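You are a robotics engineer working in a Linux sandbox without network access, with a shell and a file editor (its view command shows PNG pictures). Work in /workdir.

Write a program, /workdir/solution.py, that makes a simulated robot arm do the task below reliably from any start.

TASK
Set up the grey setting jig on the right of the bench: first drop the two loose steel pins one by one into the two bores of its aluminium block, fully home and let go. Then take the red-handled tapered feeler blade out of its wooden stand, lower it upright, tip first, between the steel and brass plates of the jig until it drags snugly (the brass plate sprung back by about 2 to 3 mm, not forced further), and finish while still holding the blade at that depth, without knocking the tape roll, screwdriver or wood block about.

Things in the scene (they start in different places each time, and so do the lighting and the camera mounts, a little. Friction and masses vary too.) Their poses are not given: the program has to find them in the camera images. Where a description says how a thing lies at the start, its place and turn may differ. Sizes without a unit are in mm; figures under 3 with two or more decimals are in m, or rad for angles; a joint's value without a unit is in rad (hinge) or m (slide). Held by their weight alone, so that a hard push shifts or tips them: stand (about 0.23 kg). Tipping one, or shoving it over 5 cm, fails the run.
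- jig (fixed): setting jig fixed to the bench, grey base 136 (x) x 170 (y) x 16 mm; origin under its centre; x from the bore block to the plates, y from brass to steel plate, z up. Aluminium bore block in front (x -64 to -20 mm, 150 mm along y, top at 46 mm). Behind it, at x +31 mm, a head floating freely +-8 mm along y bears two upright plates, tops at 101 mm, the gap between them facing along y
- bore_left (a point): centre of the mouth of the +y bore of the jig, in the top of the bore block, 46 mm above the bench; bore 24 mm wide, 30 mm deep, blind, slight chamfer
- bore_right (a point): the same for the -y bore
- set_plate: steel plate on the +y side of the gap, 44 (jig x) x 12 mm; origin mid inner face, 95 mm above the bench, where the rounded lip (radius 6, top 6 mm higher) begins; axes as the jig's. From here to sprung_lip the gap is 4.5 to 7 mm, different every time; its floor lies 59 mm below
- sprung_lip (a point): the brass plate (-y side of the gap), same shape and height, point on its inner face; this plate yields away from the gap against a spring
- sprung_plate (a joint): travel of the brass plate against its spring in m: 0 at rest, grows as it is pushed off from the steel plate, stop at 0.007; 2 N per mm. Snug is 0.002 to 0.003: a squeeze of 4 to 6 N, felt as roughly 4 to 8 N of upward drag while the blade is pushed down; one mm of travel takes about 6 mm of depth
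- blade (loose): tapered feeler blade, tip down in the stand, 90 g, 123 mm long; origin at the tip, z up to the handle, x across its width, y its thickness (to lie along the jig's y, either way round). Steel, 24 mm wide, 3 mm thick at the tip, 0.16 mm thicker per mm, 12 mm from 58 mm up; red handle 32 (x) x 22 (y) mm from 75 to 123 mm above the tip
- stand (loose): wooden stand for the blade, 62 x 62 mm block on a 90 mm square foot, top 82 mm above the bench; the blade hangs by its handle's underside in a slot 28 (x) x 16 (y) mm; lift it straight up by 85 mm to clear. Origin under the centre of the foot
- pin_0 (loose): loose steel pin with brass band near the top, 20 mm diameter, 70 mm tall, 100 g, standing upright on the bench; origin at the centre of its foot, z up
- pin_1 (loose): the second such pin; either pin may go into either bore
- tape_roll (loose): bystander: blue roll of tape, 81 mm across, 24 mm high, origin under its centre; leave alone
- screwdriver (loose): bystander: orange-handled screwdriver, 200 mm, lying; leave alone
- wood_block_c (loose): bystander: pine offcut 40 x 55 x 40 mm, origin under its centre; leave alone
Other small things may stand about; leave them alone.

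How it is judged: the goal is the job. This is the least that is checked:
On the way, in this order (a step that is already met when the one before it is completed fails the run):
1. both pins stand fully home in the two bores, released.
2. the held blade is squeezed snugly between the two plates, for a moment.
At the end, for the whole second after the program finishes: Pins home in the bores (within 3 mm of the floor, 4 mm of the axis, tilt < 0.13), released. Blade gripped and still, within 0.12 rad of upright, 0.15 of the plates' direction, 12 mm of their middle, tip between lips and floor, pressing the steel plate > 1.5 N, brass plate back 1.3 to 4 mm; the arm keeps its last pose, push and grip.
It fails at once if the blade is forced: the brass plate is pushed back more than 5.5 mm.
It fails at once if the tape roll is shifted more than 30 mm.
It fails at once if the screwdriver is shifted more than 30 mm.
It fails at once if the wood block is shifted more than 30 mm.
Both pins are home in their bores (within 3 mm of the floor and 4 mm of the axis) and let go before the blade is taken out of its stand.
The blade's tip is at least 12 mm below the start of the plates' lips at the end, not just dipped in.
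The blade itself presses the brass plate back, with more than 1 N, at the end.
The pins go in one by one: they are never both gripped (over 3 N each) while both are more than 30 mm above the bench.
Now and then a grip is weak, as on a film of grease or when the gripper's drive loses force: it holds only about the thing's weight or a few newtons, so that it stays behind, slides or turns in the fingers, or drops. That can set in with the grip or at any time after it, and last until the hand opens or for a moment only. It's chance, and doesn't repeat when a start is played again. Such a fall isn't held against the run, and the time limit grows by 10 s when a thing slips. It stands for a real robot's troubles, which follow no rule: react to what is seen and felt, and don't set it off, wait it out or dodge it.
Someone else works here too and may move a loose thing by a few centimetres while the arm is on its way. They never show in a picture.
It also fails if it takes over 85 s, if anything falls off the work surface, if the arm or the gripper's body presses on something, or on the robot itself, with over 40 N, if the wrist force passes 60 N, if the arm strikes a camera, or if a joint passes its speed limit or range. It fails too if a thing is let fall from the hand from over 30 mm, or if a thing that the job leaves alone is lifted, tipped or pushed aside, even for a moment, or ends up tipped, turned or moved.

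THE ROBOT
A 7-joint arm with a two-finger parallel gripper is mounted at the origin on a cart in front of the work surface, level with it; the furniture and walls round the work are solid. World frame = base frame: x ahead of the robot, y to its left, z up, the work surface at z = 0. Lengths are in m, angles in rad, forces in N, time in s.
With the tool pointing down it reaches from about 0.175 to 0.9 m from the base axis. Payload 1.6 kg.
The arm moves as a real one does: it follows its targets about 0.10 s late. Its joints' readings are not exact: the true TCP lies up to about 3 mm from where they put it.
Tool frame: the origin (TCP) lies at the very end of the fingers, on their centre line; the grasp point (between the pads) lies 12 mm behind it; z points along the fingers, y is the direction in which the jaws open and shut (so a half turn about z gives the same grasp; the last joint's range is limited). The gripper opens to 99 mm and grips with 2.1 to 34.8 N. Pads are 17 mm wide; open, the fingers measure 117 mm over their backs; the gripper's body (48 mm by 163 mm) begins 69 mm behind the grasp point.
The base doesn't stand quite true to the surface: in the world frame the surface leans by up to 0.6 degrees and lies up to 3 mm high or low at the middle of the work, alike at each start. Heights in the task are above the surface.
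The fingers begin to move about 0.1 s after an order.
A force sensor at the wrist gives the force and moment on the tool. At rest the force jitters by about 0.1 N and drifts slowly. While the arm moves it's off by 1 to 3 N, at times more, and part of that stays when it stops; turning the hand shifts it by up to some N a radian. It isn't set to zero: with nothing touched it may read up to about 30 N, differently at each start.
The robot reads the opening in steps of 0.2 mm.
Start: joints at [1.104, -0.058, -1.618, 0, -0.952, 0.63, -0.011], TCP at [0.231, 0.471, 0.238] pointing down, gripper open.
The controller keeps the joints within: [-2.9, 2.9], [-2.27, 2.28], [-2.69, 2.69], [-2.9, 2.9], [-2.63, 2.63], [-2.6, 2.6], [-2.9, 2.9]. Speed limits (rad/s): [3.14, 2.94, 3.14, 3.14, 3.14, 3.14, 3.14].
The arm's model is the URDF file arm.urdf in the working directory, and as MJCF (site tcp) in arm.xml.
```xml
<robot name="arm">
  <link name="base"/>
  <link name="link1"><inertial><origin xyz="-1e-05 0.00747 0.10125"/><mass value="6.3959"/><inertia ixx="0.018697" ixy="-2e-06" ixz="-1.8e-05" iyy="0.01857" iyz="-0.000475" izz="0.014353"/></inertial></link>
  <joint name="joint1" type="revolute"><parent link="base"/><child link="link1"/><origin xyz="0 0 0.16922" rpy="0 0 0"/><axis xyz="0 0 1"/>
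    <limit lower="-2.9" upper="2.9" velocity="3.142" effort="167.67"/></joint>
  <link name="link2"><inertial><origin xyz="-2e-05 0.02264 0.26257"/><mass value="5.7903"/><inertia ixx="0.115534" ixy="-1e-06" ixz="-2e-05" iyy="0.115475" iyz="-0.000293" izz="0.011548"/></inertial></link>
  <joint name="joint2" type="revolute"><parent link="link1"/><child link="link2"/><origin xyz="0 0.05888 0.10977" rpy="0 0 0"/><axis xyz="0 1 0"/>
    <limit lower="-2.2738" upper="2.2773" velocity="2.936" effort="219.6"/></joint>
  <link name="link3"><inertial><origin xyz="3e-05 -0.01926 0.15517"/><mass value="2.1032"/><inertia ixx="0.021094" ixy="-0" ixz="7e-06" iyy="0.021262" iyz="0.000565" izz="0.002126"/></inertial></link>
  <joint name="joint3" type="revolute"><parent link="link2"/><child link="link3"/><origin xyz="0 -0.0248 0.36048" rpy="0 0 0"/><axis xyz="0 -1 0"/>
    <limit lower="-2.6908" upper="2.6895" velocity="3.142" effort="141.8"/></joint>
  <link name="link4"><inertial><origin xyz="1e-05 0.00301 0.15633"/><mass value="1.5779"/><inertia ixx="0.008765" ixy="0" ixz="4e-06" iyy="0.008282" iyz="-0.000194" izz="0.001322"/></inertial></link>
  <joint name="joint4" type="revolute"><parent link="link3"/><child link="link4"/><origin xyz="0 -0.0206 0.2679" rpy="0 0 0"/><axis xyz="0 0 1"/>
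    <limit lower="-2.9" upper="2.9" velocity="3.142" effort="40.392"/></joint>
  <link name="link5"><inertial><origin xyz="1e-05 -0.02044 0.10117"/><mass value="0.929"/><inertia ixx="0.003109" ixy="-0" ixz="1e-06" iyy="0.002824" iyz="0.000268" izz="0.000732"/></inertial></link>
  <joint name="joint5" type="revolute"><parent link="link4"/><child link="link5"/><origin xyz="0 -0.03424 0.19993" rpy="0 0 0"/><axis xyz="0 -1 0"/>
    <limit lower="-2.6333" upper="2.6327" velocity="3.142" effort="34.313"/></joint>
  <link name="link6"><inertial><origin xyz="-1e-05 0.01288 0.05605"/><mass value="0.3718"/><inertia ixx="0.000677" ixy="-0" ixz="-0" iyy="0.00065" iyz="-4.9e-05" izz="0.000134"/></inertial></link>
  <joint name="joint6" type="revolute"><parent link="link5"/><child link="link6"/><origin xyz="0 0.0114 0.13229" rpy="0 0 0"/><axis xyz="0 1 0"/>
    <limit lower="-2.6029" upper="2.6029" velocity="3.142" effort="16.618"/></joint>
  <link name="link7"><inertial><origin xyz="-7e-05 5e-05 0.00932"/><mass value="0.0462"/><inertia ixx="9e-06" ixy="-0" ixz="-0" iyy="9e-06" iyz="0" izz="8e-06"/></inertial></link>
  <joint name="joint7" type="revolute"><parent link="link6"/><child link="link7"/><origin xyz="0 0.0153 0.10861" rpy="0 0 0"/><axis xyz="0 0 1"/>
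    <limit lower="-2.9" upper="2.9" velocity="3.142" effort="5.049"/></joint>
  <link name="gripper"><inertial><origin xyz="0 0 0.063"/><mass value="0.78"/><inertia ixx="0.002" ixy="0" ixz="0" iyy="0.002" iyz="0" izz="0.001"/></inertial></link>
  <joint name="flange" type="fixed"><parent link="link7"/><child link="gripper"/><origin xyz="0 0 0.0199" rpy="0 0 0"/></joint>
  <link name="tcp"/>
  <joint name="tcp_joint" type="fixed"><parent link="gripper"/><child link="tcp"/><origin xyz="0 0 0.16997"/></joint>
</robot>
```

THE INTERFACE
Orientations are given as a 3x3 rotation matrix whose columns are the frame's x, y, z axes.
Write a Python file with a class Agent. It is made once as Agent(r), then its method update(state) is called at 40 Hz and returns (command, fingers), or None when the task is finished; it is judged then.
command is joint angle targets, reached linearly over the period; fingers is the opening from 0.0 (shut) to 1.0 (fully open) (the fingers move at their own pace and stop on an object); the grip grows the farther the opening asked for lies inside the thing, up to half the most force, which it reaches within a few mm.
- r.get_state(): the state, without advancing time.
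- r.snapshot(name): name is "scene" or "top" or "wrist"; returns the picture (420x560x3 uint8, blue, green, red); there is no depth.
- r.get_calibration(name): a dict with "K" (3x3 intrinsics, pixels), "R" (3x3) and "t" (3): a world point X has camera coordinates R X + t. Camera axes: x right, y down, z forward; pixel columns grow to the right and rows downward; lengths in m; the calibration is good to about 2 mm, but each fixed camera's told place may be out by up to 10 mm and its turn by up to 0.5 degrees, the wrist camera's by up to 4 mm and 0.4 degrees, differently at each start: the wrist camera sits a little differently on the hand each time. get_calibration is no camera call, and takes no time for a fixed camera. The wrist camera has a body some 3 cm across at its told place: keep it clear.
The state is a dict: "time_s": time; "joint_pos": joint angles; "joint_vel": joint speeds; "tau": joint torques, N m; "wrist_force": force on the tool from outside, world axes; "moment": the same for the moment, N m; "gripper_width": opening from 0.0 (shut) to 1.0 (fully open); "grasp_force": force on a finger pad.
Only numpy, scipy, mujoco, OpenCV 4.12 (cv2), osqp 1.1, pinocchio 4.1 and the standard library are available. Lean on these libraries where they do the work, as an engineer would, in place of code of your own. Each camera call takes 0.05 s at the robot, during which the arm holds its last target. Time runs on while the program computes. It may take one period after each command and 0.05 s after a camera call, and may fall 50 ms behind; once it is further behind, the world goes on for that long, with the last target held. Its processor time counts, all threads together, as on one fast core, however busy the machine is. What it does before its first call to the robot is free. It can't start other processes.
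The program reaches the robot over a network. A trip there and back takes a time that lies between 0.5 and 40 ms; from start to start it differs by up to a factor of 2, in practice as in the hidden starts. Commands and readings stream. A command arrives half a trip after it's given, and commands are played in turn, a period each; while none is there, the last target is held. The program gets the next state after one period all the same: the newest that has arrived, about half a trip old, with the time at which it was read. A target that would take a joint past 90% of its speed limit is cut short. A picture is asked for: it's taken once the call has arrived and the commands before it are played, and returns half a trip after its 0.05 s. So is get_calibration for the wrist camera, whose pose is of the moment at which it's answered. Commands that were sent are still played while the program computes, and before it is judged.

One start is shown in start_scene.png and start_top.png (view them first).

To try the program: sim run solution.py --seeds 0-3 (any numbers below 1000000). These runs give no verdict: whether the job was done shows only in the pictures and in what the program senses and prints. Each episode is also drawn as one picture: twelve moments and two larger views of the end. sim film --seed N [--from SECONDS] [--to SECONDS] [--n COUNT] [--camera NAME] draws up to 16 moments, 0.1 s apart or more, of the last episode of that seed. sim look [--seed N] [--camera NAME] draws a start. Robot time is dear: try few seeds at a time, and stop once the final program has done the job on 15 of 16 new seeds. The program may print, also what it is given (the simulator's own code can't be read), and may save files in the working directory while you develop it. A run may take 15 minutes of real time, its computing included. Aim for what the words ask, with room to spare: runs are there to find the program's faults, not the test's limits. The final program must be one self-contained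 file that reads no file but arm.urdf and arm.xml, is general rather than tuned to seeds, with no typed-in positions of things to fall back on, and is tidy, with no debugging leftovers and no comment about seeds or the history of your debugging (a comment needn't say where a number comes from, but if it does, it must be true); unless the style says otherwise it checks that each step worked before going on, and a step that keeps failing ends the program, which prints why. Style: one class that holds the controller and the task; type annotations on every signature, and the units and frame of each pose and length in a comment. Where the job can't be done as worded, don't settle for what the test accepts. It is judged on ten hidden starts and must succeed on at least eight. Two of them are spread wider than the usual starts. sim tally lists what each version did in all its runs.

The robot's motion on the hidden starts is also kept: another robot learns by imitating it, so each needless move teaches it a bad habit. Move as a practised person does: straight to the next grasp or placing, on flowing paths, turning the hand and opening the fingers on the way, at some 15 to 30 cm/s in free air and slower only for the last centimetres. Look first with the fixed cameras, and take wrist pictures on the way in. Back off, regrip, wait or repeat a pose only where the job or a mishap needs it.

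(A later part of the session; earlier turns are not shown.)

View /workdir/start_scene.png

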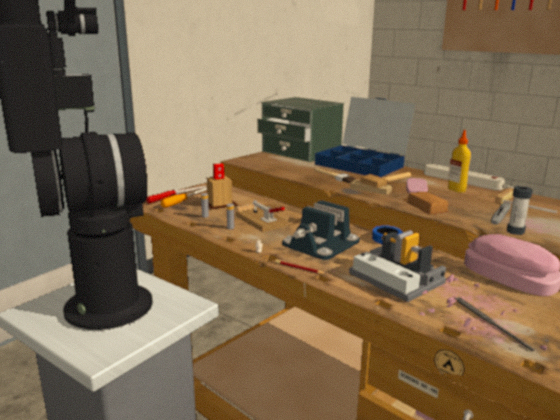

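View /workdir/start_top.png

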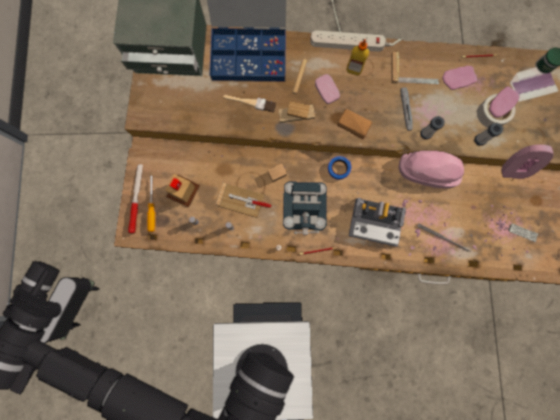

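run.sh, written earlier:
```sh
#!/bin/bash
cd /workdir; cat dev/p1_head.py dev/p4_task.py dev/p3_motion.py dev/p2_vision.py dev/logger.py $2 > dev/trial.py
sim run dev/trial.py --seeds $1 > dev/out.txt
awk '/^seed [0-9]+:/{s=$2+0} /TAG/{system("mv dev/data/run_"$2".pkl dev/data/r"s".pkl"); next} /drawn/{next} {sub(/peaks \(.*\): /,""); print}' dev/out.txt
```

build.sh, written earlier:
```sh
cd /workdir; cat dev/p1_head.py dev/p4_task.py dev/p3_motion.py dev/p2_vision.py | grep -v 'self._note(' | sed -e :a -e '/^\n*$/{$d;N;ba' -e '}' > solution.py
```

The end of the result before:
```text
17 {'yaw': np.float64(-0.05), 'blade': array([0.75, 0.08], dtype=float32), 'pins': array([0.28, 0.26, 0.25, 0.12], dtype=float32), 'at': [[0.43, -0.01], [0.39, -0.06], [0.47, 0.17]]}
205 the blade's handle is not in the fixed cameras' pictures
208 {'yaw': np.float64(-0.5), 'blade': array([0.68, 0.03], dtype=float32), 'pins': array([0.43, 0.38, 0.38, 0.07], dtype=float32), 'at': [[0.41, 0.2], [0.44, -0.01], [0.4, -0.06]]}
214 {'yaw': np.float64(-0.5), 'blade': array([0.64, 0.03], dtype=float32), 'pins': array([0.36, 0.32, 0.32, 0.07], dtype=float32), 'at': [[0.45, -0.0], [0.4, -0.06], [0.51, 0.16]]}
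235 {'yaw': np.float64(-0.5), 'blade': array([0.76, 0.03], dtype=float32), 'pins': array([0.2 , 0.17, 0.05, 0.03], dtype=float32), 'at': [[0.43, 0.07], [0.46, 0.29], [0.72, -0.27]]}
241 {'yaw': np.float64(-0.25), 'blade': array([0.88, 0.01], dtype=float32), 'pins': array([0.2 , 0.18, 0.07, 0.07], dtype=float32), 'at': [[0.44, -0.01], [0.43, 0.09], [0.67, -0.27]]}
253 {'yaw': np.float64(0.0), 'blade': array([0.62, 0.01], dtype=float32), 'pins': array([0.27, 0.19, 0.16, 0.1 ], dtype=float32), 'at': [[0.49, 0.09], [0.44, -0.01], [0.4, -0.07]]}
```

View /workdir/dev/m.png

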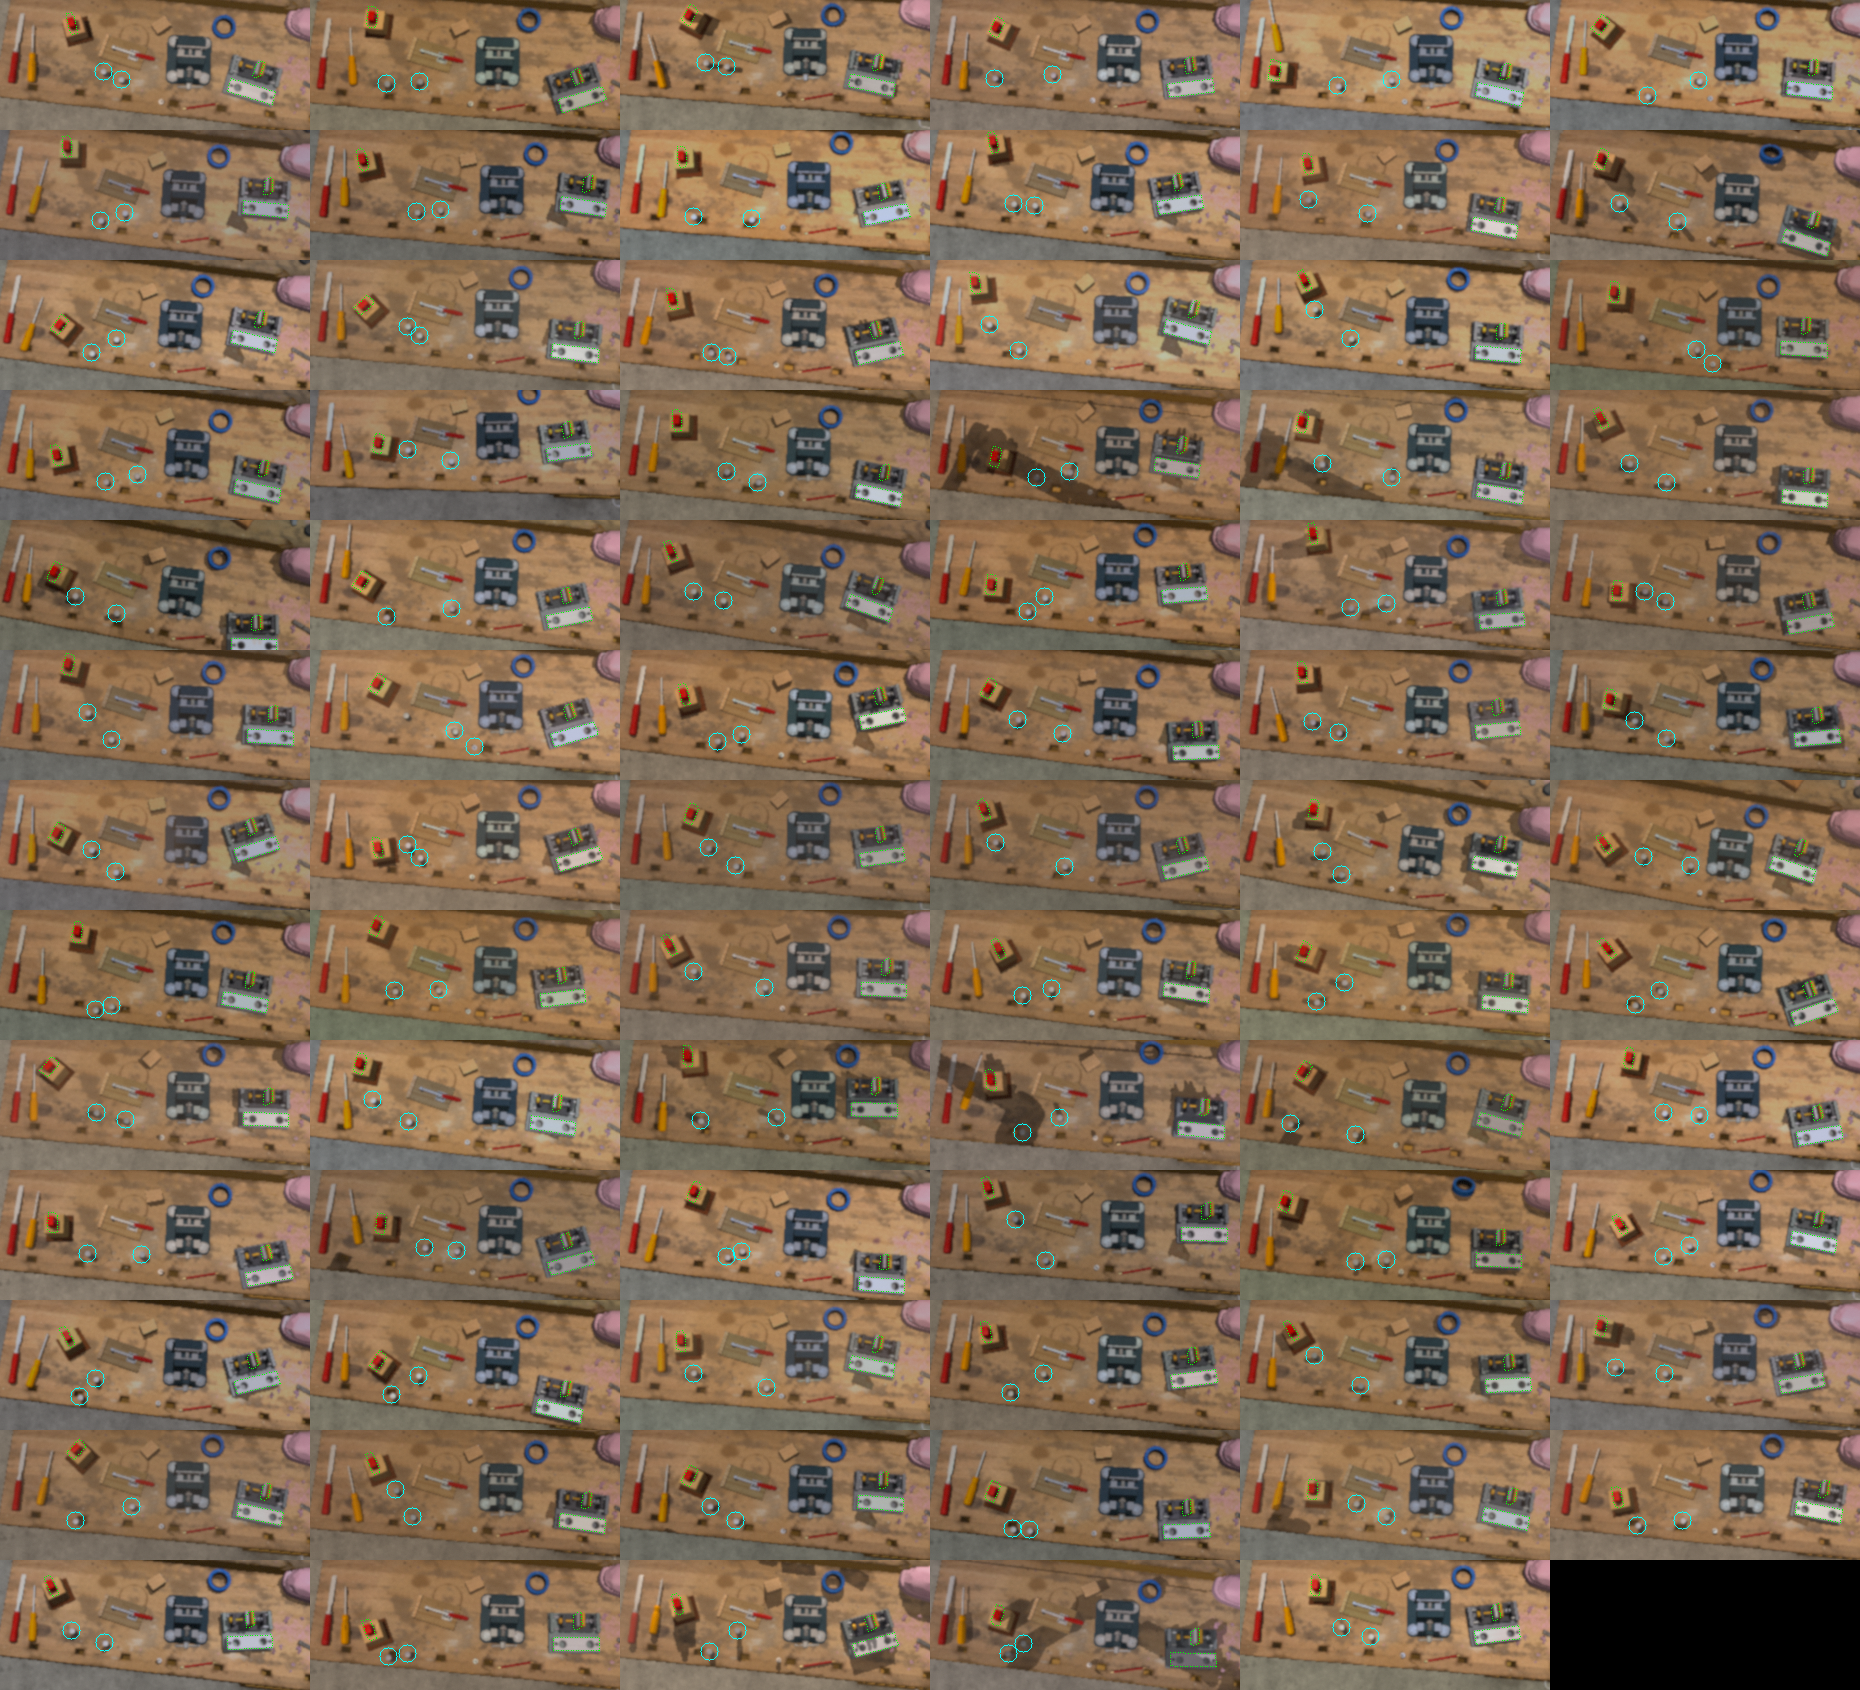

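```bash
cd /workdir; cat dev/p1_head.py dev/p4_task.py
```

```bash
cd /workdir; cat dev/p3_motion.py; cat dev/t.py dev/off.py dev/run.sh dev/build.sh
```

```bash
cd /workdir; cat dev/p2_vision.py
```

```text
"""Set up the setting jig: two pins into its bores, then the feeler blade snugly between its plates.

Lengths are in m, angles in rad, forces in N and times in s; px are picture pixels.
World frame: the robot's base frame. Hand frame: the tool frame turned half round its y axis, so its origin
is the TCP, z runs up the fingers, y along the jaws' travel and x towards the wrist camera.
Jig, pin and blade frames are those of the task description.
"""
from __future__ import annotations

from collections import deque
from typing import Any, Callable, Generator, Sequence

import cv2
import mujoco
import numpy as np
from scipy.spatial.transform import Rotation

Array = np.ndarray
Pose = np.ndarray  # x, y, z (m), yaw, pitch, roll (rad, about z, then y, then x), in the frame named at its use
View = tuple[Array, Array]  # BGR picture; 3x4 projection from a frame (m) to px
Step = Generator[None, None, Any]  # a part of the task; it yields once per control period


class Agent:
    """Perception, motion and task sequence."""

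    PERIOD = 0.025  # s
    EXPOSURE_AGE = 0.05  # s from a picture's exposure to the first state read after it
    MAX_OPENING = 0.099  # m between the pads
    PAD_HALF_WIDTH = 0.0085  # m along hand x
    WORKSPACE = ((0.28, 0.78), (-0.62, 0.62))  # m, world x and y ranges that are searched

    # Straight edges of a finger's outline, measured in wrist pictures; m, hand frame, y from the pad's face.
    FINGER_EDGES = 1e-3 * np.array([
        [[7.24, 6.32, 0.0], [7.58, 8.66, 40.0]], [[12.24, 8.46, 42.9], [12.4, 9.9, 67.0]],
        [[16.7, 13.0, 71.3], [16.7, 31.0, 71.3]], [[-6.13, -0.24, 44.0], [-6.13, -0.24, 4.0]],
        [[7.24, 3.6, 0.0], [7.24, 4.9, 0.0]], [[12.24, 6.0, 42.9], [12.24, 7.0, 42.9]]])
    PALM_EDGE = 1e-3 * np.array([[20.22, -30.0, 86.9], [20.22, -8.0, 86.9]])  # m, hand frame

    PIN_RADIUS, PIN_LENGTH = 0.0098, 0.070  # m, the radius as the cameras and fingers measure it
    PIN_BAND = (0.0598, 0.0695)  # m, pin z range of the brass band
    PIN_CHAMFER = 0.003  # m of the foot that are too thin to show in its outline
    HANDLE_SPAN = (0.075, 0.123)  # m, blade z range of the handle
    TIP_THICKNESS, TAPER = 0.003, 0.16  # m; m of thickness per m of blade
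    STAND_TOP = 0.082  # m above the bench
    BORE_X, BORE_Y, SCREW_Y = -0.042, 0.045, 0.067  # m, jig frame; bores and screw heads lie at +-y
    BLOCK_TOP, BORE_FLOOR = 0.046, 0.016  # m, jig z
    PLATES_X, LIP_Z, GAP_FLOOR = 0.031, 0.095, 0.036  # m, jig frame
    LIP_RADIUS = 0.006  # m, also half a plate's thickness
    SNUG_TRAVEL = 0.0025  # m of the brass plate along jig y
    CONTACT_GIVE = 0.0005  # m by which the measured gap stays below the blade's thickness

    CRUISE, TURN_RATE = 0.28, 1.2  # m/s and rad/s in free air
    JOINT_SPEED, WRIST_BEND = 2.0, -0.95  # rad/s at most; rad of the fifth joint
    RAMPS = (0.45, 0.12)  # s over which speed and acceleration build up; quicker ones make the arm sway
    CLEAR_HEIGHT = 0.132  # m above the bench at which the lowest moving point passes over the fixtures
    PIN_GRASP, BLADE_GRASP = 0.040, 0.087  # m, z of the TCP in the pin's and in the blade's frame
    APPROACH_OPENING = 0.048  # m between the pads
    HOVER = 0.028  # m from the fingertips down to a thing's top at the wrist look
    ONE_LOOK_RANGE = 0.04  # m; a thing found farther than this from its expected place gets a second look
    SEARCH_HEIGHT = 0.21  # m, world z of the TCP when looking for a fallen thing
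    MAX_TWIST = 2.82  # rad of hand yaw that the last joint allows either side of straight out
    FAR_LEAN = 0.6  # rad of backward hand pitch beyond which the palm hides the bore block
    FIRM_GRIP, MAX_DRAG = 12.0, 8.0  # N on a pad; N upward on the blade
    TRIES = 5

    def __init__(self, r: Any) -> None:
        cv2.setNumThreads(1)
        self.robot = r
        self.model = mujoco.MjModel.from_xml_path("arm.xml")
        self.data = mujoco.MjData(self.model)

        # Shapes are corners of convex solids (m, the thing's frame); in a list, later ones hide earlier ones.
        low, high = self.PIN_BAND
        self.pin = self._cylinder(0, 0, self.PIN_RADIUS, 0, self.PIN_LENGTH)
        self.pin_parts = [self._cylinder(0, 0, self.PIN_RADIUS, *span)
                          for span in ((self.PIN_CHAMFER, low), (low, high), (high, self.PIN_LENGTH))]
        rounding = self._box((0, 1), (0, 1), (0, 1))[1:]
        corner = (0.016, 0.011, 0.024) + 0.0036 * (rounding / np.linalg.norm(rounding, axis=1, keepdims=True) - 1)
        self.handle = np.vstack([corner * signs + (0, 0, np.mean(self.HANDLE_SPAN))
                                 for signs in self._box((-1, 1), (-1, 1), (-1, 1))])
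        self.handle_corners = self.handle[6::7]
        self.turned_handle = self.handle[:, (1, 0, 2)]  # a blade lying flat is gripped across its width
        self.steel = np.vstack([self._box((-0.012, 0.012), (-half, half), (z,))
                                for half, z in ((0.0015, 0.0), (0.006, 0.058), (0.006, 0.075))])
        self.stand = [self._box((-half, half), (-half, half), heights)
                      for half, heights in ((0.045, (0, 0.006)), (0.031, (0.006, self.STAND_TOP)),
                                            (0.031, (self.STAND_TOP,)))]
        self.block_top = self._box((-0.064, -0.020), (-0.075, 0.075), (self.BLOCK_TOP,))
        self.screws = [self._cylinder(self.BORE_X, y, 0.0047, self.BLOCK_TOP, self.BLOCK_TOP + 0.001)
                       for y in (self.SCREW_Y, -self.SCREW_Y)]
        arc = np.linspace(0, np.pi, 9)
        profile = [(self.LIP_RADIUS * np.cos(a), self.LIP_Z + self.LIP_RADIUS * np.sin(a)) for a in arc]
        profile += [(-self.LIP_RADIUS, self.GAP_FLOOR), (self.LIP_RADIUS, self.GAP_FLOOR)]
        self.plate = np.array([(self.PLATES_X + x, y, z) for x in (-0.022, 0.022) for y, z in profile])

        self.state: dict[str, Any] = {}
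        self.history: deque[dict[str, Any]] = deque(maxlen=12)
        self.joints = np.zeros(7)  # rad, last command
        self.goal = np.zeros(6)  # hand pose (world) at which all strokes under way end
        self.strokes: list[tuple[float, float, Pose]] = []  # start and cruise time (s), change of pose (world)
        self.clock = 0.0  # s of commands given
        self.jaws = self.MAX_OPENING  # m, opening asked for
        self.wrist_projection = np.zeros((3, 4))  # hand frame to px
        self.jig = np.zeros(6)  # world pose
        self.jig_measured = False
        self.faces: list[Array] = []  # m, jig y of the resting steel and brass plates' inner faces, per look
        self.blade = np.zeros(6)  # world pose in its stand
        self.pins: list[Pose] = []  # world poses of the loose pins, the next one first
        self.clutter = np.zeros((0, 3))  # m, world points on top of the bench's fixtures
        self.missing: Array | None = None  # m, world x, y at which the thing being handled was lost
        self.source = np.zeros(6)  # world pose of the held thing when it was gripped
        self.held_parts: Sequence[Array] = []
        self.held_width = 0.0  # m along hand y
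        self.held = np.zeros(6)  # pose of the gripped thing, hand frame
        self.task = self._run()

    def update(self, state: dict[str, Any]) -> tuple[Array, float] | None:
        """One control period: joint targets (rad) and finger opening (0 to 1), or None at the end."""
        self._sense(state)
        try:
            next(self.task)
        except StopIteration:
            return None
        except RuntimeError as reason:
            print(f"Giving up: {reason}")
            return None
        self.clock += self.PERIOD
        self.joints = self._solve_joints(self._reference(), self.joints)
        return self.joints, self.jaws / self.MAX_OPENING

    # ------------------------------------------------------------------ geometry

    @staticmethod
    def _box(xs: Sequence[float], ys: Sequence[float], zs: Sequence[float]) -> Array:
        """Corners of an axis-aligned box (m, the frame of the arguments)."""
        return np.array([(x, y, z) for x in xs for y in ys for z in zs])

    @staticmethod
    def _cylinder(x: float, y: float, radius: float, bottom: float, top: float) -> Array:
        """Rim points of a cylinder along z (m, the frame of the arguments)."""
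        turn = np.linspace(0, 2 * np.pi, 20, endpoint=False)
        return np.array([(x + radius * np.cos(a), y + radius * np.sin(a), z) for z in (bottom, top) for a in turn])

    @staticmethod
    def _frame(pose: Pose) -> Array:
        """4x4 transform (m) of a pose, or a stack of them for a stack of poses."""
        frame = np.zeros(pose.shape[:-1] + (4, 4))
        frame[..., :3, :3] = Rotation.from_euler("ZYX", pose[..., 3:]).as_matrix()
        frame[..., :3, 3] = pose[..., :3]
        frame[..., 3, 3] = 1
        return frame

    @staticmethod
    def _pose(frame: Array) -> Pose:
        """Pose of a 4x4 transform (m)."""
        return np.r_[frame[:3, 3], Rotation.from_matrix(frame[:3, :3]).as_euler("ZYX")]

    @staticmethod
    def _place(frame: Array, points: Array) -> Array:
        """Points (m) carried through a transform or projection matrix, or through each of a stack."""
        return points @ np.swapaxes(frame[..., :3, :3], -1, -2) + frame[..., None, :3, 3]

    def _project(self, projection: Array, points: Array) -> Array:
        """Pixels of points (m, the projection's frame)."""
        rays = self._place(projection, points)
        return rays[..., :2] / rays[..., 2:]

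    @staticmethod
    def _unproject(projection: Array, pixels: Array, height: float) -> Array:
        """x, y (m, the projection's frame) at which the pixels' rays cross z = height (m)."""
        plane = np.c_[projection[:, :2], projection[:, 2] * height + projection[:, 3]]
        return cv2.perspectiveTransform(pixels.reshape(1, -1, 2).astype(float), np.linalg.inv(plane))[0]

    @staticmethod
    def _grid(centre: Pose, spans: dict[int, tuple[float, float]]) -> Array:
        """Poses round a centre, in its frame; spans maps a pose index to a half range and a step (m or rad)."""
        axes = [np.arange(-round(spans[i][0] / spans[i][1]), round(spans[i][0] / spans[i][1]) + 1) * spans[i][1]
                if i in spans else [0.0] for i in range(6)]
        return centre + np.stack(np.meshgrid(*axes, indexing="ij"), -1).reshape(-1, 6)

    @staticmethod
    def _nearest_turn(angle: float, wanted: float, period: float) -> float:
        """The angle plus the whole number of periods that brings it nearest the wanted one (all rad)."""
        return angle + period * round((wanted - angle) / period)

    # ------------------------------------------------------------------ the task

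    def _run(self) -> Step:
        """Look, seat both pins, set the blade."""
        self.joints = np.array(self.state["joint_pos"])
        self.goal = self._pose(self._hand_frame(self.joints))
        top = self._fixed_view("top")
        self.jig = self._spot_jig(top)
        self.clutter = self._spot_clutter(top)
        self.blade, pins = self._survey(top, self._fixed_view("scene"))
        self.pins = sorted(pins[:2], key=lambda pin: -np.linalg.norm((pin - self.jig)[:2]))
        self._calibrate_wrist()
        yield from self._persist(self._take_pin, lambda: self._seat_pin(-self.BORE_Y))
        yield from self._persist(self._take_pin, lambda: self._seat_pin(self.BORE_Y))
        yield from self._persist(self._take_blade, self._set_blade)

    def _persist(self, take: Callable[[], Step], put: Callable[[], Step]) -> Step:
        """Take a thing and put it in place until that works. Each of the two returns None or what went wrong."""
        for _ in range(self.TRIES):
            trouble = (yield from take()) or (yield from put())
            if not trouble:
                return
            print(f"{self.state['time_s']:.1f} s: {trouble}")
        raise RuntimeError(f"{self.TRIES} tries failed, the last because {trouble}")

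    def _take_pin(self) -> Step:
        """Grip the next pin."""
        if self.missing is not None or not self.pins:
            pin = yield from self._search(self._see_stray_pin, "pin")
            if pin[4] > 1:
                return (yield from self._take_lying(pin, self.pin_parts, [0.046, 0.026, 0.059, 0.036]))
            self.pins.insert(0, pin)
        pin, others, yaw = self.pins[0], self.pins[1:], self.jig[3]
        for look in range(self.TRIES):
            yaw = self._pin_yaw(pin, others, yaw)
            hover = np.r_[pin[:3] + (0, 0, self.PIN_LENGTH + self.HOVER), yaw, 0, 0]
            if look and np.linalg.norm((hover - self.goal)[:2]) < self.ONE_LOOK_RANGE:
                break
            yield from self._go_empty(hover)
            seen = self._see_pins(self._wrist_view()[0], pin, len(self.pins))
            if not seen:
                self.missing = self.pins.pop(0)[:2]
                return "no pin stands where one was expected"
            pin, *others = seen
        self.pins.sort(key=lambda guess: np.linalg.norm(guess - pin))
        self.pins[0] = pin
        trouble = yield from self._take_upright(hover, pin, self.pin_parts, self.PIN_GRASP)
        if not trouble:
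            self.pins.pop(0)
        return trouble

    def _pin_yaw(self, pin: Pose, others: Sequence[Pose], wanted: float) -> float:
        """Hand yaw nearest the wanted one that keeps fingers and palm off the pin's neighbours (all world)."""
        fingers, palm = (0.012, self.APPROACH_OPENING / 2 + 0.01), (0.024, 0.082)  # m, half sizes along hand x, y
        neighbours = [(other, self.PIN_RADIUS, fingers) for other in others]  # pose, radius (m), part at risk
        neighbours += [(self.blade, 0.044, fingers), (self.blade, 0.02, palm)]
        yaws = np.append(self.jig[3] + np.linspace(-1.6, 1.6, 65), wanted)
        cost = abs(yaws - wanted)
        for pose, radius, half_size in neighbours:
            offset = complex(*(pose - pin)[:2]) * np.exp(-1j * yaws)
            gap = np.linalg.norm((abs(np.c_[offset.real, offset.imag]) - half_size).clip(0), axis=1) - radius
            cost += 200 * (0.016 - gap).clip(0)
        return yaws[cost.argmin()]

    def _take_blade(self) -> Step:
        """Grip the blade by its handle."""
        if self.missing is not None:
            blade, handle = yield from self._search(self._see_stray_blade, "blade")
            return (yield from self._take_lying(blade, [handle], [0.095, 0.112, 0.084]))
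        for look in range(self.TRIES):
            yaw = self._nearest_turn(self.blade[3], self.jig[3], np.pi)
            hover = np.r_[self.blade[:3] + (0, 0, self.HANDLE_SPAN[1] + self.HOVER), yaw, 0, 0]
            if look and np.linalg.norm((hover - self.goal)[:2]) < self.ONE_LOOK_RANGE:
                break
            yield from self._go_empty(hover)
            seen = self._see_blade(self._wrist_view()[0], self.blade)
            if seen is None:
                self.missing = self.blade[:2]
                return "the blade does not stand where it was expected"
            self.blade = seen
        return (yield from self._take_upright(hover, self.blade, [self.handle], self.BLADE_GRASP))

    def _take_upright(self, hover: Pose, thing: Pose, parts: Sequence[Array], height: float) -> Step:
        """Come down by way of the hover pose and grip a thing (both world) at a height (m) above its origin."""
        self._send(np.r_[hover[:2], self.goal[2], hover[3:]])
        yield from self._follow(0.015)
        self._send_height(thing[2] + height, 0.2)
        return (yield from self._close_on(np.r_[thing[:3], hover[3:]], parts))

    def _close_on(self, thing: Pose, parts: Sequence[Array]) -> Step:
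        """Finish the approach, grip the thing (world pose) and measure how it sits in the hand."""
        self.source, self.held_parts, self.held_width = thing, parts, np.ptp(parts[0][:, 1])
        wanted_height = self.goal[2]
        if not (yield from self._follow(0.001, self._bumped)):
            self._halt()
        if self.goal[2] > wanted_height + 0.004:
            trouble = "the fingers met something on the way down"
        elif not (yield from self._grip()):
            trouble = "the fingers did not close on the thing"
        else:
            view, hand = self._wrist_view()
            in_hand = np.linalg.inv(hand) @ self._frame(thing)
            self.held = np.array([in_hand[0, 3], 0, in_hand[2, 3], 0, np.arctan2(in_hand[0, 2], in_hand[2, 2]), 0])
            self._see_held(view[0])
            return None
        yield from self._release(self.held_width + 0.02)
        self._send_height(self.goal[2] + 0.06)
        yield from self._follow(0.01)
        return trouble

    def _seat_pin(self, bore_y: float) -> Step:
        """Carry the held pin to the bore at jig y = bore_y (m), lower it in and let go."""
        nudge = np.zeros(3)  # m, world

        def over(foot: float) -> Pose:
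            """Hand pose (world) with the pin's foot on the bore's axis at jig z = foot (m)."""
            point = self._on_jig(self.BORE_X, bore_y, foot) + nudge
            return self._hand_pose_for(point, self._outward_yaw(point) if self._held_sideways() else self.jig[3])

        entry = self.BLOCK_TOP + 0.014  # m, jig z
        yield from self._carry(over, entry + (0.004 if self.jig_measured else 0.022), self.CLEAR_HEIGHT, 0.06)
        for _ in range(self.TRIES):
            if self._dropped():
                break
            self._look_at_jig()
            self._send(over(entry))
            yield from self._follow(0.006, self._dropped)
            lowest = over(self.BORE_FLOOR + 0.0015)
            lowest[2] = max(lowest[2], self.jig[2] + self.BLOCK_TOP + 0.004 + self.PAD_HALF_WIDTH * abs(lowest[4]))
            self._send(lowest, 0.025 if nudge.any() or self._held_sideways() else 0.06)
            if (yield from self._press(6.0, 0.0005)):
                break
            push = (self._force(0, 1) - self._force(4, 8)) * (1, 1, 0)
            yield from self._wait(0.15)
            if self._dropped() or self._tcp()[2] < over(self.BLOCK_TOP - 0.010)[2]:
                break
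            nudge += 0.001 * push / max(np.linalg.norm(push), 1.0)
            self._send(over(entry))
            yield from self._follow()
        else:
            raise RuntimeError("the pin keeps catching on the rim of its bore")
        if self._dropped() and np.linalg.norm((self._tcp() - over(entry)[:3])[:2]) > 0.02:
            if self._note_drop():
                self.pins.insert(0, self.source * (1, 1, 1, 0, 0, 0))
            return "the pin slipped out of the fingers"
        yield from self._release(self.APPROACH_OPENING)
        for _ in range(3):
            if self._see_home(self._wrist_view()[0], bore_y):
                return None
            self._send_height(self.goal[2] + 0.025)
            yield from self._follow()
        self.missing = self.goal[:2]
        return "the pin is not home in its bore"

    def _set_blade(self) -> Step:
        """Carry the held blade to the plates and lower it until the brass plate has sprung back far enough."""
        if not self.faces:
            raise RuntimeError("the gap between the plates could not be measured")
        yaw = self.jig[3]
        if self.held_parts[0] is self.turned_handle:
            yaw = self._nearest_turn(yaw + np.pi / 2, self._outward_yaw(self.jig), np.pi)

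        def over(tip: float) -> Pose:
            """Hand pose (world) with the blade's tip in line with the gap at jig z = tip (m)."""
            return self._hand_pose_for(self._on_jig(self.PLATES_X, self.faces[-1].mean(), tip), yaw)

        yield from self._carry(over, self.LIP_Z + 0.025, self.CLEAR_HEIGHT + 0.012, 0.035)
        if not self._dropped():
            self._look_at_jig()
            gap = np.median(np.ptp([*self.faces, self.faces[-1]], axis=1))  # m; the look in line with it counts twice
            depth = (gap + self.SNUG_TRAVEL + self.CONTACT_GIVE - self.TIP_THICKNESS) / self.TAPER  # m below the lips
            self._note("insert", depth=depth, z0=over(self.LIP_Z)[2])
            self._send(over(self.LIP_Z + 0.012))
            yield from self._follow(0.014, self._dropped)
            yield from self._wedge(over, depth, gap)
        if not self._dropped():
            return None
        self._note_drop()
        if np.linalg.norm((self._tcp() - over(self.LIP_Z)[:3])[:2]) < 0.01:  # it has fallen between the plates
            depth = (np.ptp(self.faces[-1]) + 0.001 - self.TIP_THICKNESS) / self.TAPER
            self.blade = np.r_[self._on_jig(self.PLATES_X, self.faces[-1].mean(), self.LIP_Z - depth), self.jig[3:]]
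            self.missing = None
        return "the blade slipped out of the fingers"

    def _wedge(self, over: Callable[[float], Pose], depth: float, gap: float) -> Step:
        """Push the blade's tip to a depth (m) and correct that until the gap at rest (m) is seen to have grown snug.

        The drag depends on friction, so it serves only as a guard. Returns early if the blade is dropped.
        """
        for _ in range(self.TRIES):
            self._send(over(self.LIP_Z - depth), 0.03)
            free = self._force(0, 6)[2]  # self._note(
            yield from self._press(self.MAX_DRAG, 0.0001)
            if not (yield from self._wait(0.1, self._dropped)):
                return
            before = self.held.copy()
            faces = self._see_plates(self._view_past_held(), (gap - 0.0005, gap + 0.005))
            depth = over(self.LIP_Z)[2] - self._tcp()[2]
            travel = self.TIP_THICKNESS + self.TAPER * depth - self.CONTACT_GIVE - gap
            self._note("wedge", by_depth=1000 * travel, seen=0 if faces is None else 1000 * (np.ptp(faces) - gap), drag=self._force(0, 6)[2] - free)
            if faces is not None and abs(np.ptp(faces) - gap - travel) < 0.001:
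                travel = 0.3 * travel + 0.7 * (np.ptp(faces) - gap)
            if np.linalg.norm((self.held - before)[:3]) > 0.002 or self.state["grasp_force"] < self.FIRM_GRIP:
                yield from self._release(self.held_width + 0.003)
                yield from self._grip()
            elif abs(travel - self.SNUG_TRAVEL) < 0.0004:
                print(f"Done: blade {1000 * depth:.0f} mm deep, brass plate back {1000 * travel:.1f} mm")
                return
            elif depth < 0.005:
                self._send(over(self.LIP_Z + 0.015))
                yield from self._follow()
                self._look_at_jig()
            depth = min(depth + (self.SNUG_TRAVEL - travel) / self.TAPER, self.LIP_Z - self.GAP_FLOOR - 0.008)
        raise RuntimeError("the blade does not come to sit snugly between the plates")

    # ------------------------------------------------------------------ after a thing has slipped out

    def _note_drop(self) -> bool:
        """Slow to a stop. True if the thing stayed where it was gripped; otherwise it is noted as missing."""
        self._brake()
        stayed = self.source[4] < 1 and np.linalg.norm((self._tcp() - self.source[:3])[:2]) < 0.01
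        self.missing = None if stayed else self._tcp()[:2]
        return stayed

    def _search(self, see: Callable[[View], Any], name: str) -> Step:
        """Look from above where the thing went missing, then to either side; returns what see finds."""
        x, y = self.goal[:2] if self.missing is None else self.missing
        self.missing = None
        for ahead, aside in ((0.0, 0.0), (0.06, -0.16), (0.06, 0.16), (0.0, 0.4), (0.0, -0.4)):  # m, world x and y
            yield from self._go_empty(np.array([x + ahead, np.clip(y + aside, -0.5, 0.5), self.SEARCH_HEIGHT, 0, 0, 0]))
            if (found := see(self._wrist_view()[0])) is not None:
                return found
        raise RuntimeError(f"the {name} is nowhere to be seen on the open bench")

    def _take_lying(self, thing: Pose, parts: Sequence[Array], spots: list[float]) -> Step:
        """Grip a lying thing (world pose), once it is at rest, at the freest of some spots (m, its own z)."""
        opening = np.ptp(parts[0][:, 1]) + 0.012  # m
        sidesteps = [0.0, 0.0045, -0.0045, 0.0]  # m along hand y, to slip a finger past whatever lies beside it
        for _ in range(2 * self.TRIES):
            grasp = self._lying_grasp(thing, spots[0])
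            yield from self._go_empty(np.r_[grasp[:2], self.LIP_Z + 0.015, grasp[3:]], opening)
            view = self._wrist_view()[0]
            self.missing, before = thing[:2], thing
            if (thing := self._see_lying(view, parts, thing[:2])[1]) is None:
                return "the fallen thing has rolled out of sight"
            if np.linalg.norm((thing - before)[:2]) > 0.006:
                continue
            spots.sort(key=lambda spot: self._crowding(view, thing, spot, opening))
            grasp = self._lying_grasp(thing, spots.pop(0))
            grasp[:3] += sidesteps.pop(0) * self._frame(grasp)[:3, 1]
            self._send(np.r_[grasp[:2], self.goal[2], grasp[3:]])
            yield from self._follow(0.02)
            self._send_height(grasp[2] + 0.04, 0.12)
            if (yield from self._follow(0.012, self._bumped)):
                self._send(grasp, 0.03)
            trouble = yield from self._close_on(thing, parts)
            if not trouble:
                self.missing = None
            if not trouble or not spots:
                return trouble
        return "the fallen thing does not come to rest"

    def _lying_grasp(self, thing: Pose, along: float) -> Pose:
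        """Hand pose (world) for a lying thing, leaning towards its top end as far as the fixtures allow."""
        point = self._place(self._frame(thing), np.array([[0, 0, along]]))[0]
        outward = self._outward_yaw(point)
        yaw = self._nearest_turn(thing[3], outward + 0.02 * self.goal[3], 2 * np.pi)
        yaw = np.clip(yaw, outward - self.MAX_TWIST, outward + self.MAX_TWIST)  # the jaws straighten out the rest
        tops = np.vstack([self.clutter, self.blade[:3] + self.stand[-1] + (0, 0, 0.04)])
        for lean in (0.5, 0.35, 0.2):  # rad
            grasp = np.r_[point[:2], point[2] - 0.0105 + self.PAD_HALF_WIDTH * np.sin(lean), yaw, lean, 0]
            x, y, z = self._place(np.linalg.inv(self._frame(grasp)), tops).T  # m, hand frame
            on_palm = (abs(x) < 0.03) & (abs(y) < 0.085) & (z > 0.075)
            on_camera = (x > 0) & (x < 0.11) & (abs(y) < 0.04) & (z > 0.12)
            if not (on_palm | on_camera).any():
                break
        self._note("lean", pose=grasp, hit=(on_palm.sum(), on_camera.sum()))
        return grasp

    # ------------------------------------------------------------------ moves

    def _arc(self, goal: Pose, height: float, corner: float, unless: Callable[[], bool]) -> Step:
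        """Up to a TCP height (m), over and down to a hand pose (world) in one flow; False if it was cut short.

        The way over begins when corner (m) is left of the way up.
        """
        if np.linalg.norm((goal - self.goal)[:2]) > 0.06:
            height = max(height, goal[2])
            if self.goal[2] < height:
                self._send_height(height)
                if not (yield from self._follow(corner, unless)):
                    return False
            self._send(np.r_[goal[:2], height, goal[3:]])
            if not (yield from self._follow(0.08, unless)):
                return False
        self._send(goal)
        arrived = yield from self._follow(0.001, lambda: unless() or self._bumped(10))
        if not arrived and not unless():
            self._halt()
        return arrived

    def _press(self, limit: float, within: float) -> Step:
        """_follow with a thing in the hand; halts and returns False if it drops or is pushed up by the limit (N)."""
        most = self._force(0, 8)[2] + limit
        arrived = yield from self._follow(within, lambda: self._force(0, 1)[2] > most or self._dropped())
        if not arrived:
            self._halt()
        return arrived

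    def _go_empty(self, goal: Pose, opening: float = APPROACH_OPENING) -> Step:
        """Bring the empty hand to a pose (world), setting the fingers to an opening (m) on the way."""
        self.jaws = opening
        if self.goal[4] < -self.FAR_LEAN:
            self._send_height(self.goal[2] + 0.08)
            yield from self._follow(0.02)
            self._send(self.goal * (1, 1, 1, 1, 0, 0), 0.2)
            yield from self._follow(0.02)
        yield from self._arc(goal, self.CLEAR_HEIGHT + 0.03, 0.06, lambda: False)

    def _carry(self, over: Callable[[float], Pose], end: float, cruise: float, corner: float) -> Step:
        """Carry the held thing at a cruise height to over(end); over gives the hand's world pose for a jig z (m).

        A hand that must lean back sees little of the jig, so it looks first and leans afterwards.
        """
        if self._held_sideways():
            upright = over(self.CLEAR_HEIGHT) * (1, 1, 1, 1, 0, 0)
            if not (yield from self._arc(upright, upright[2], corner, self._dropped)):
                return
            self._look_at_jig()
            self._send(over(max(end, self.LIP_Z)), 0.2)
            if not (yield from self._follow(0.005, self._dropped)):
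                return
        if not (yield from self._arc(over(end), over(cruise)[2], corner, self._dropped)) and not self._dropped():
            self._send_height(self.goal[2] + 0.02)  # the thing has slid down and touched early
            yield from self._follow(0.001, self._dropped)
```

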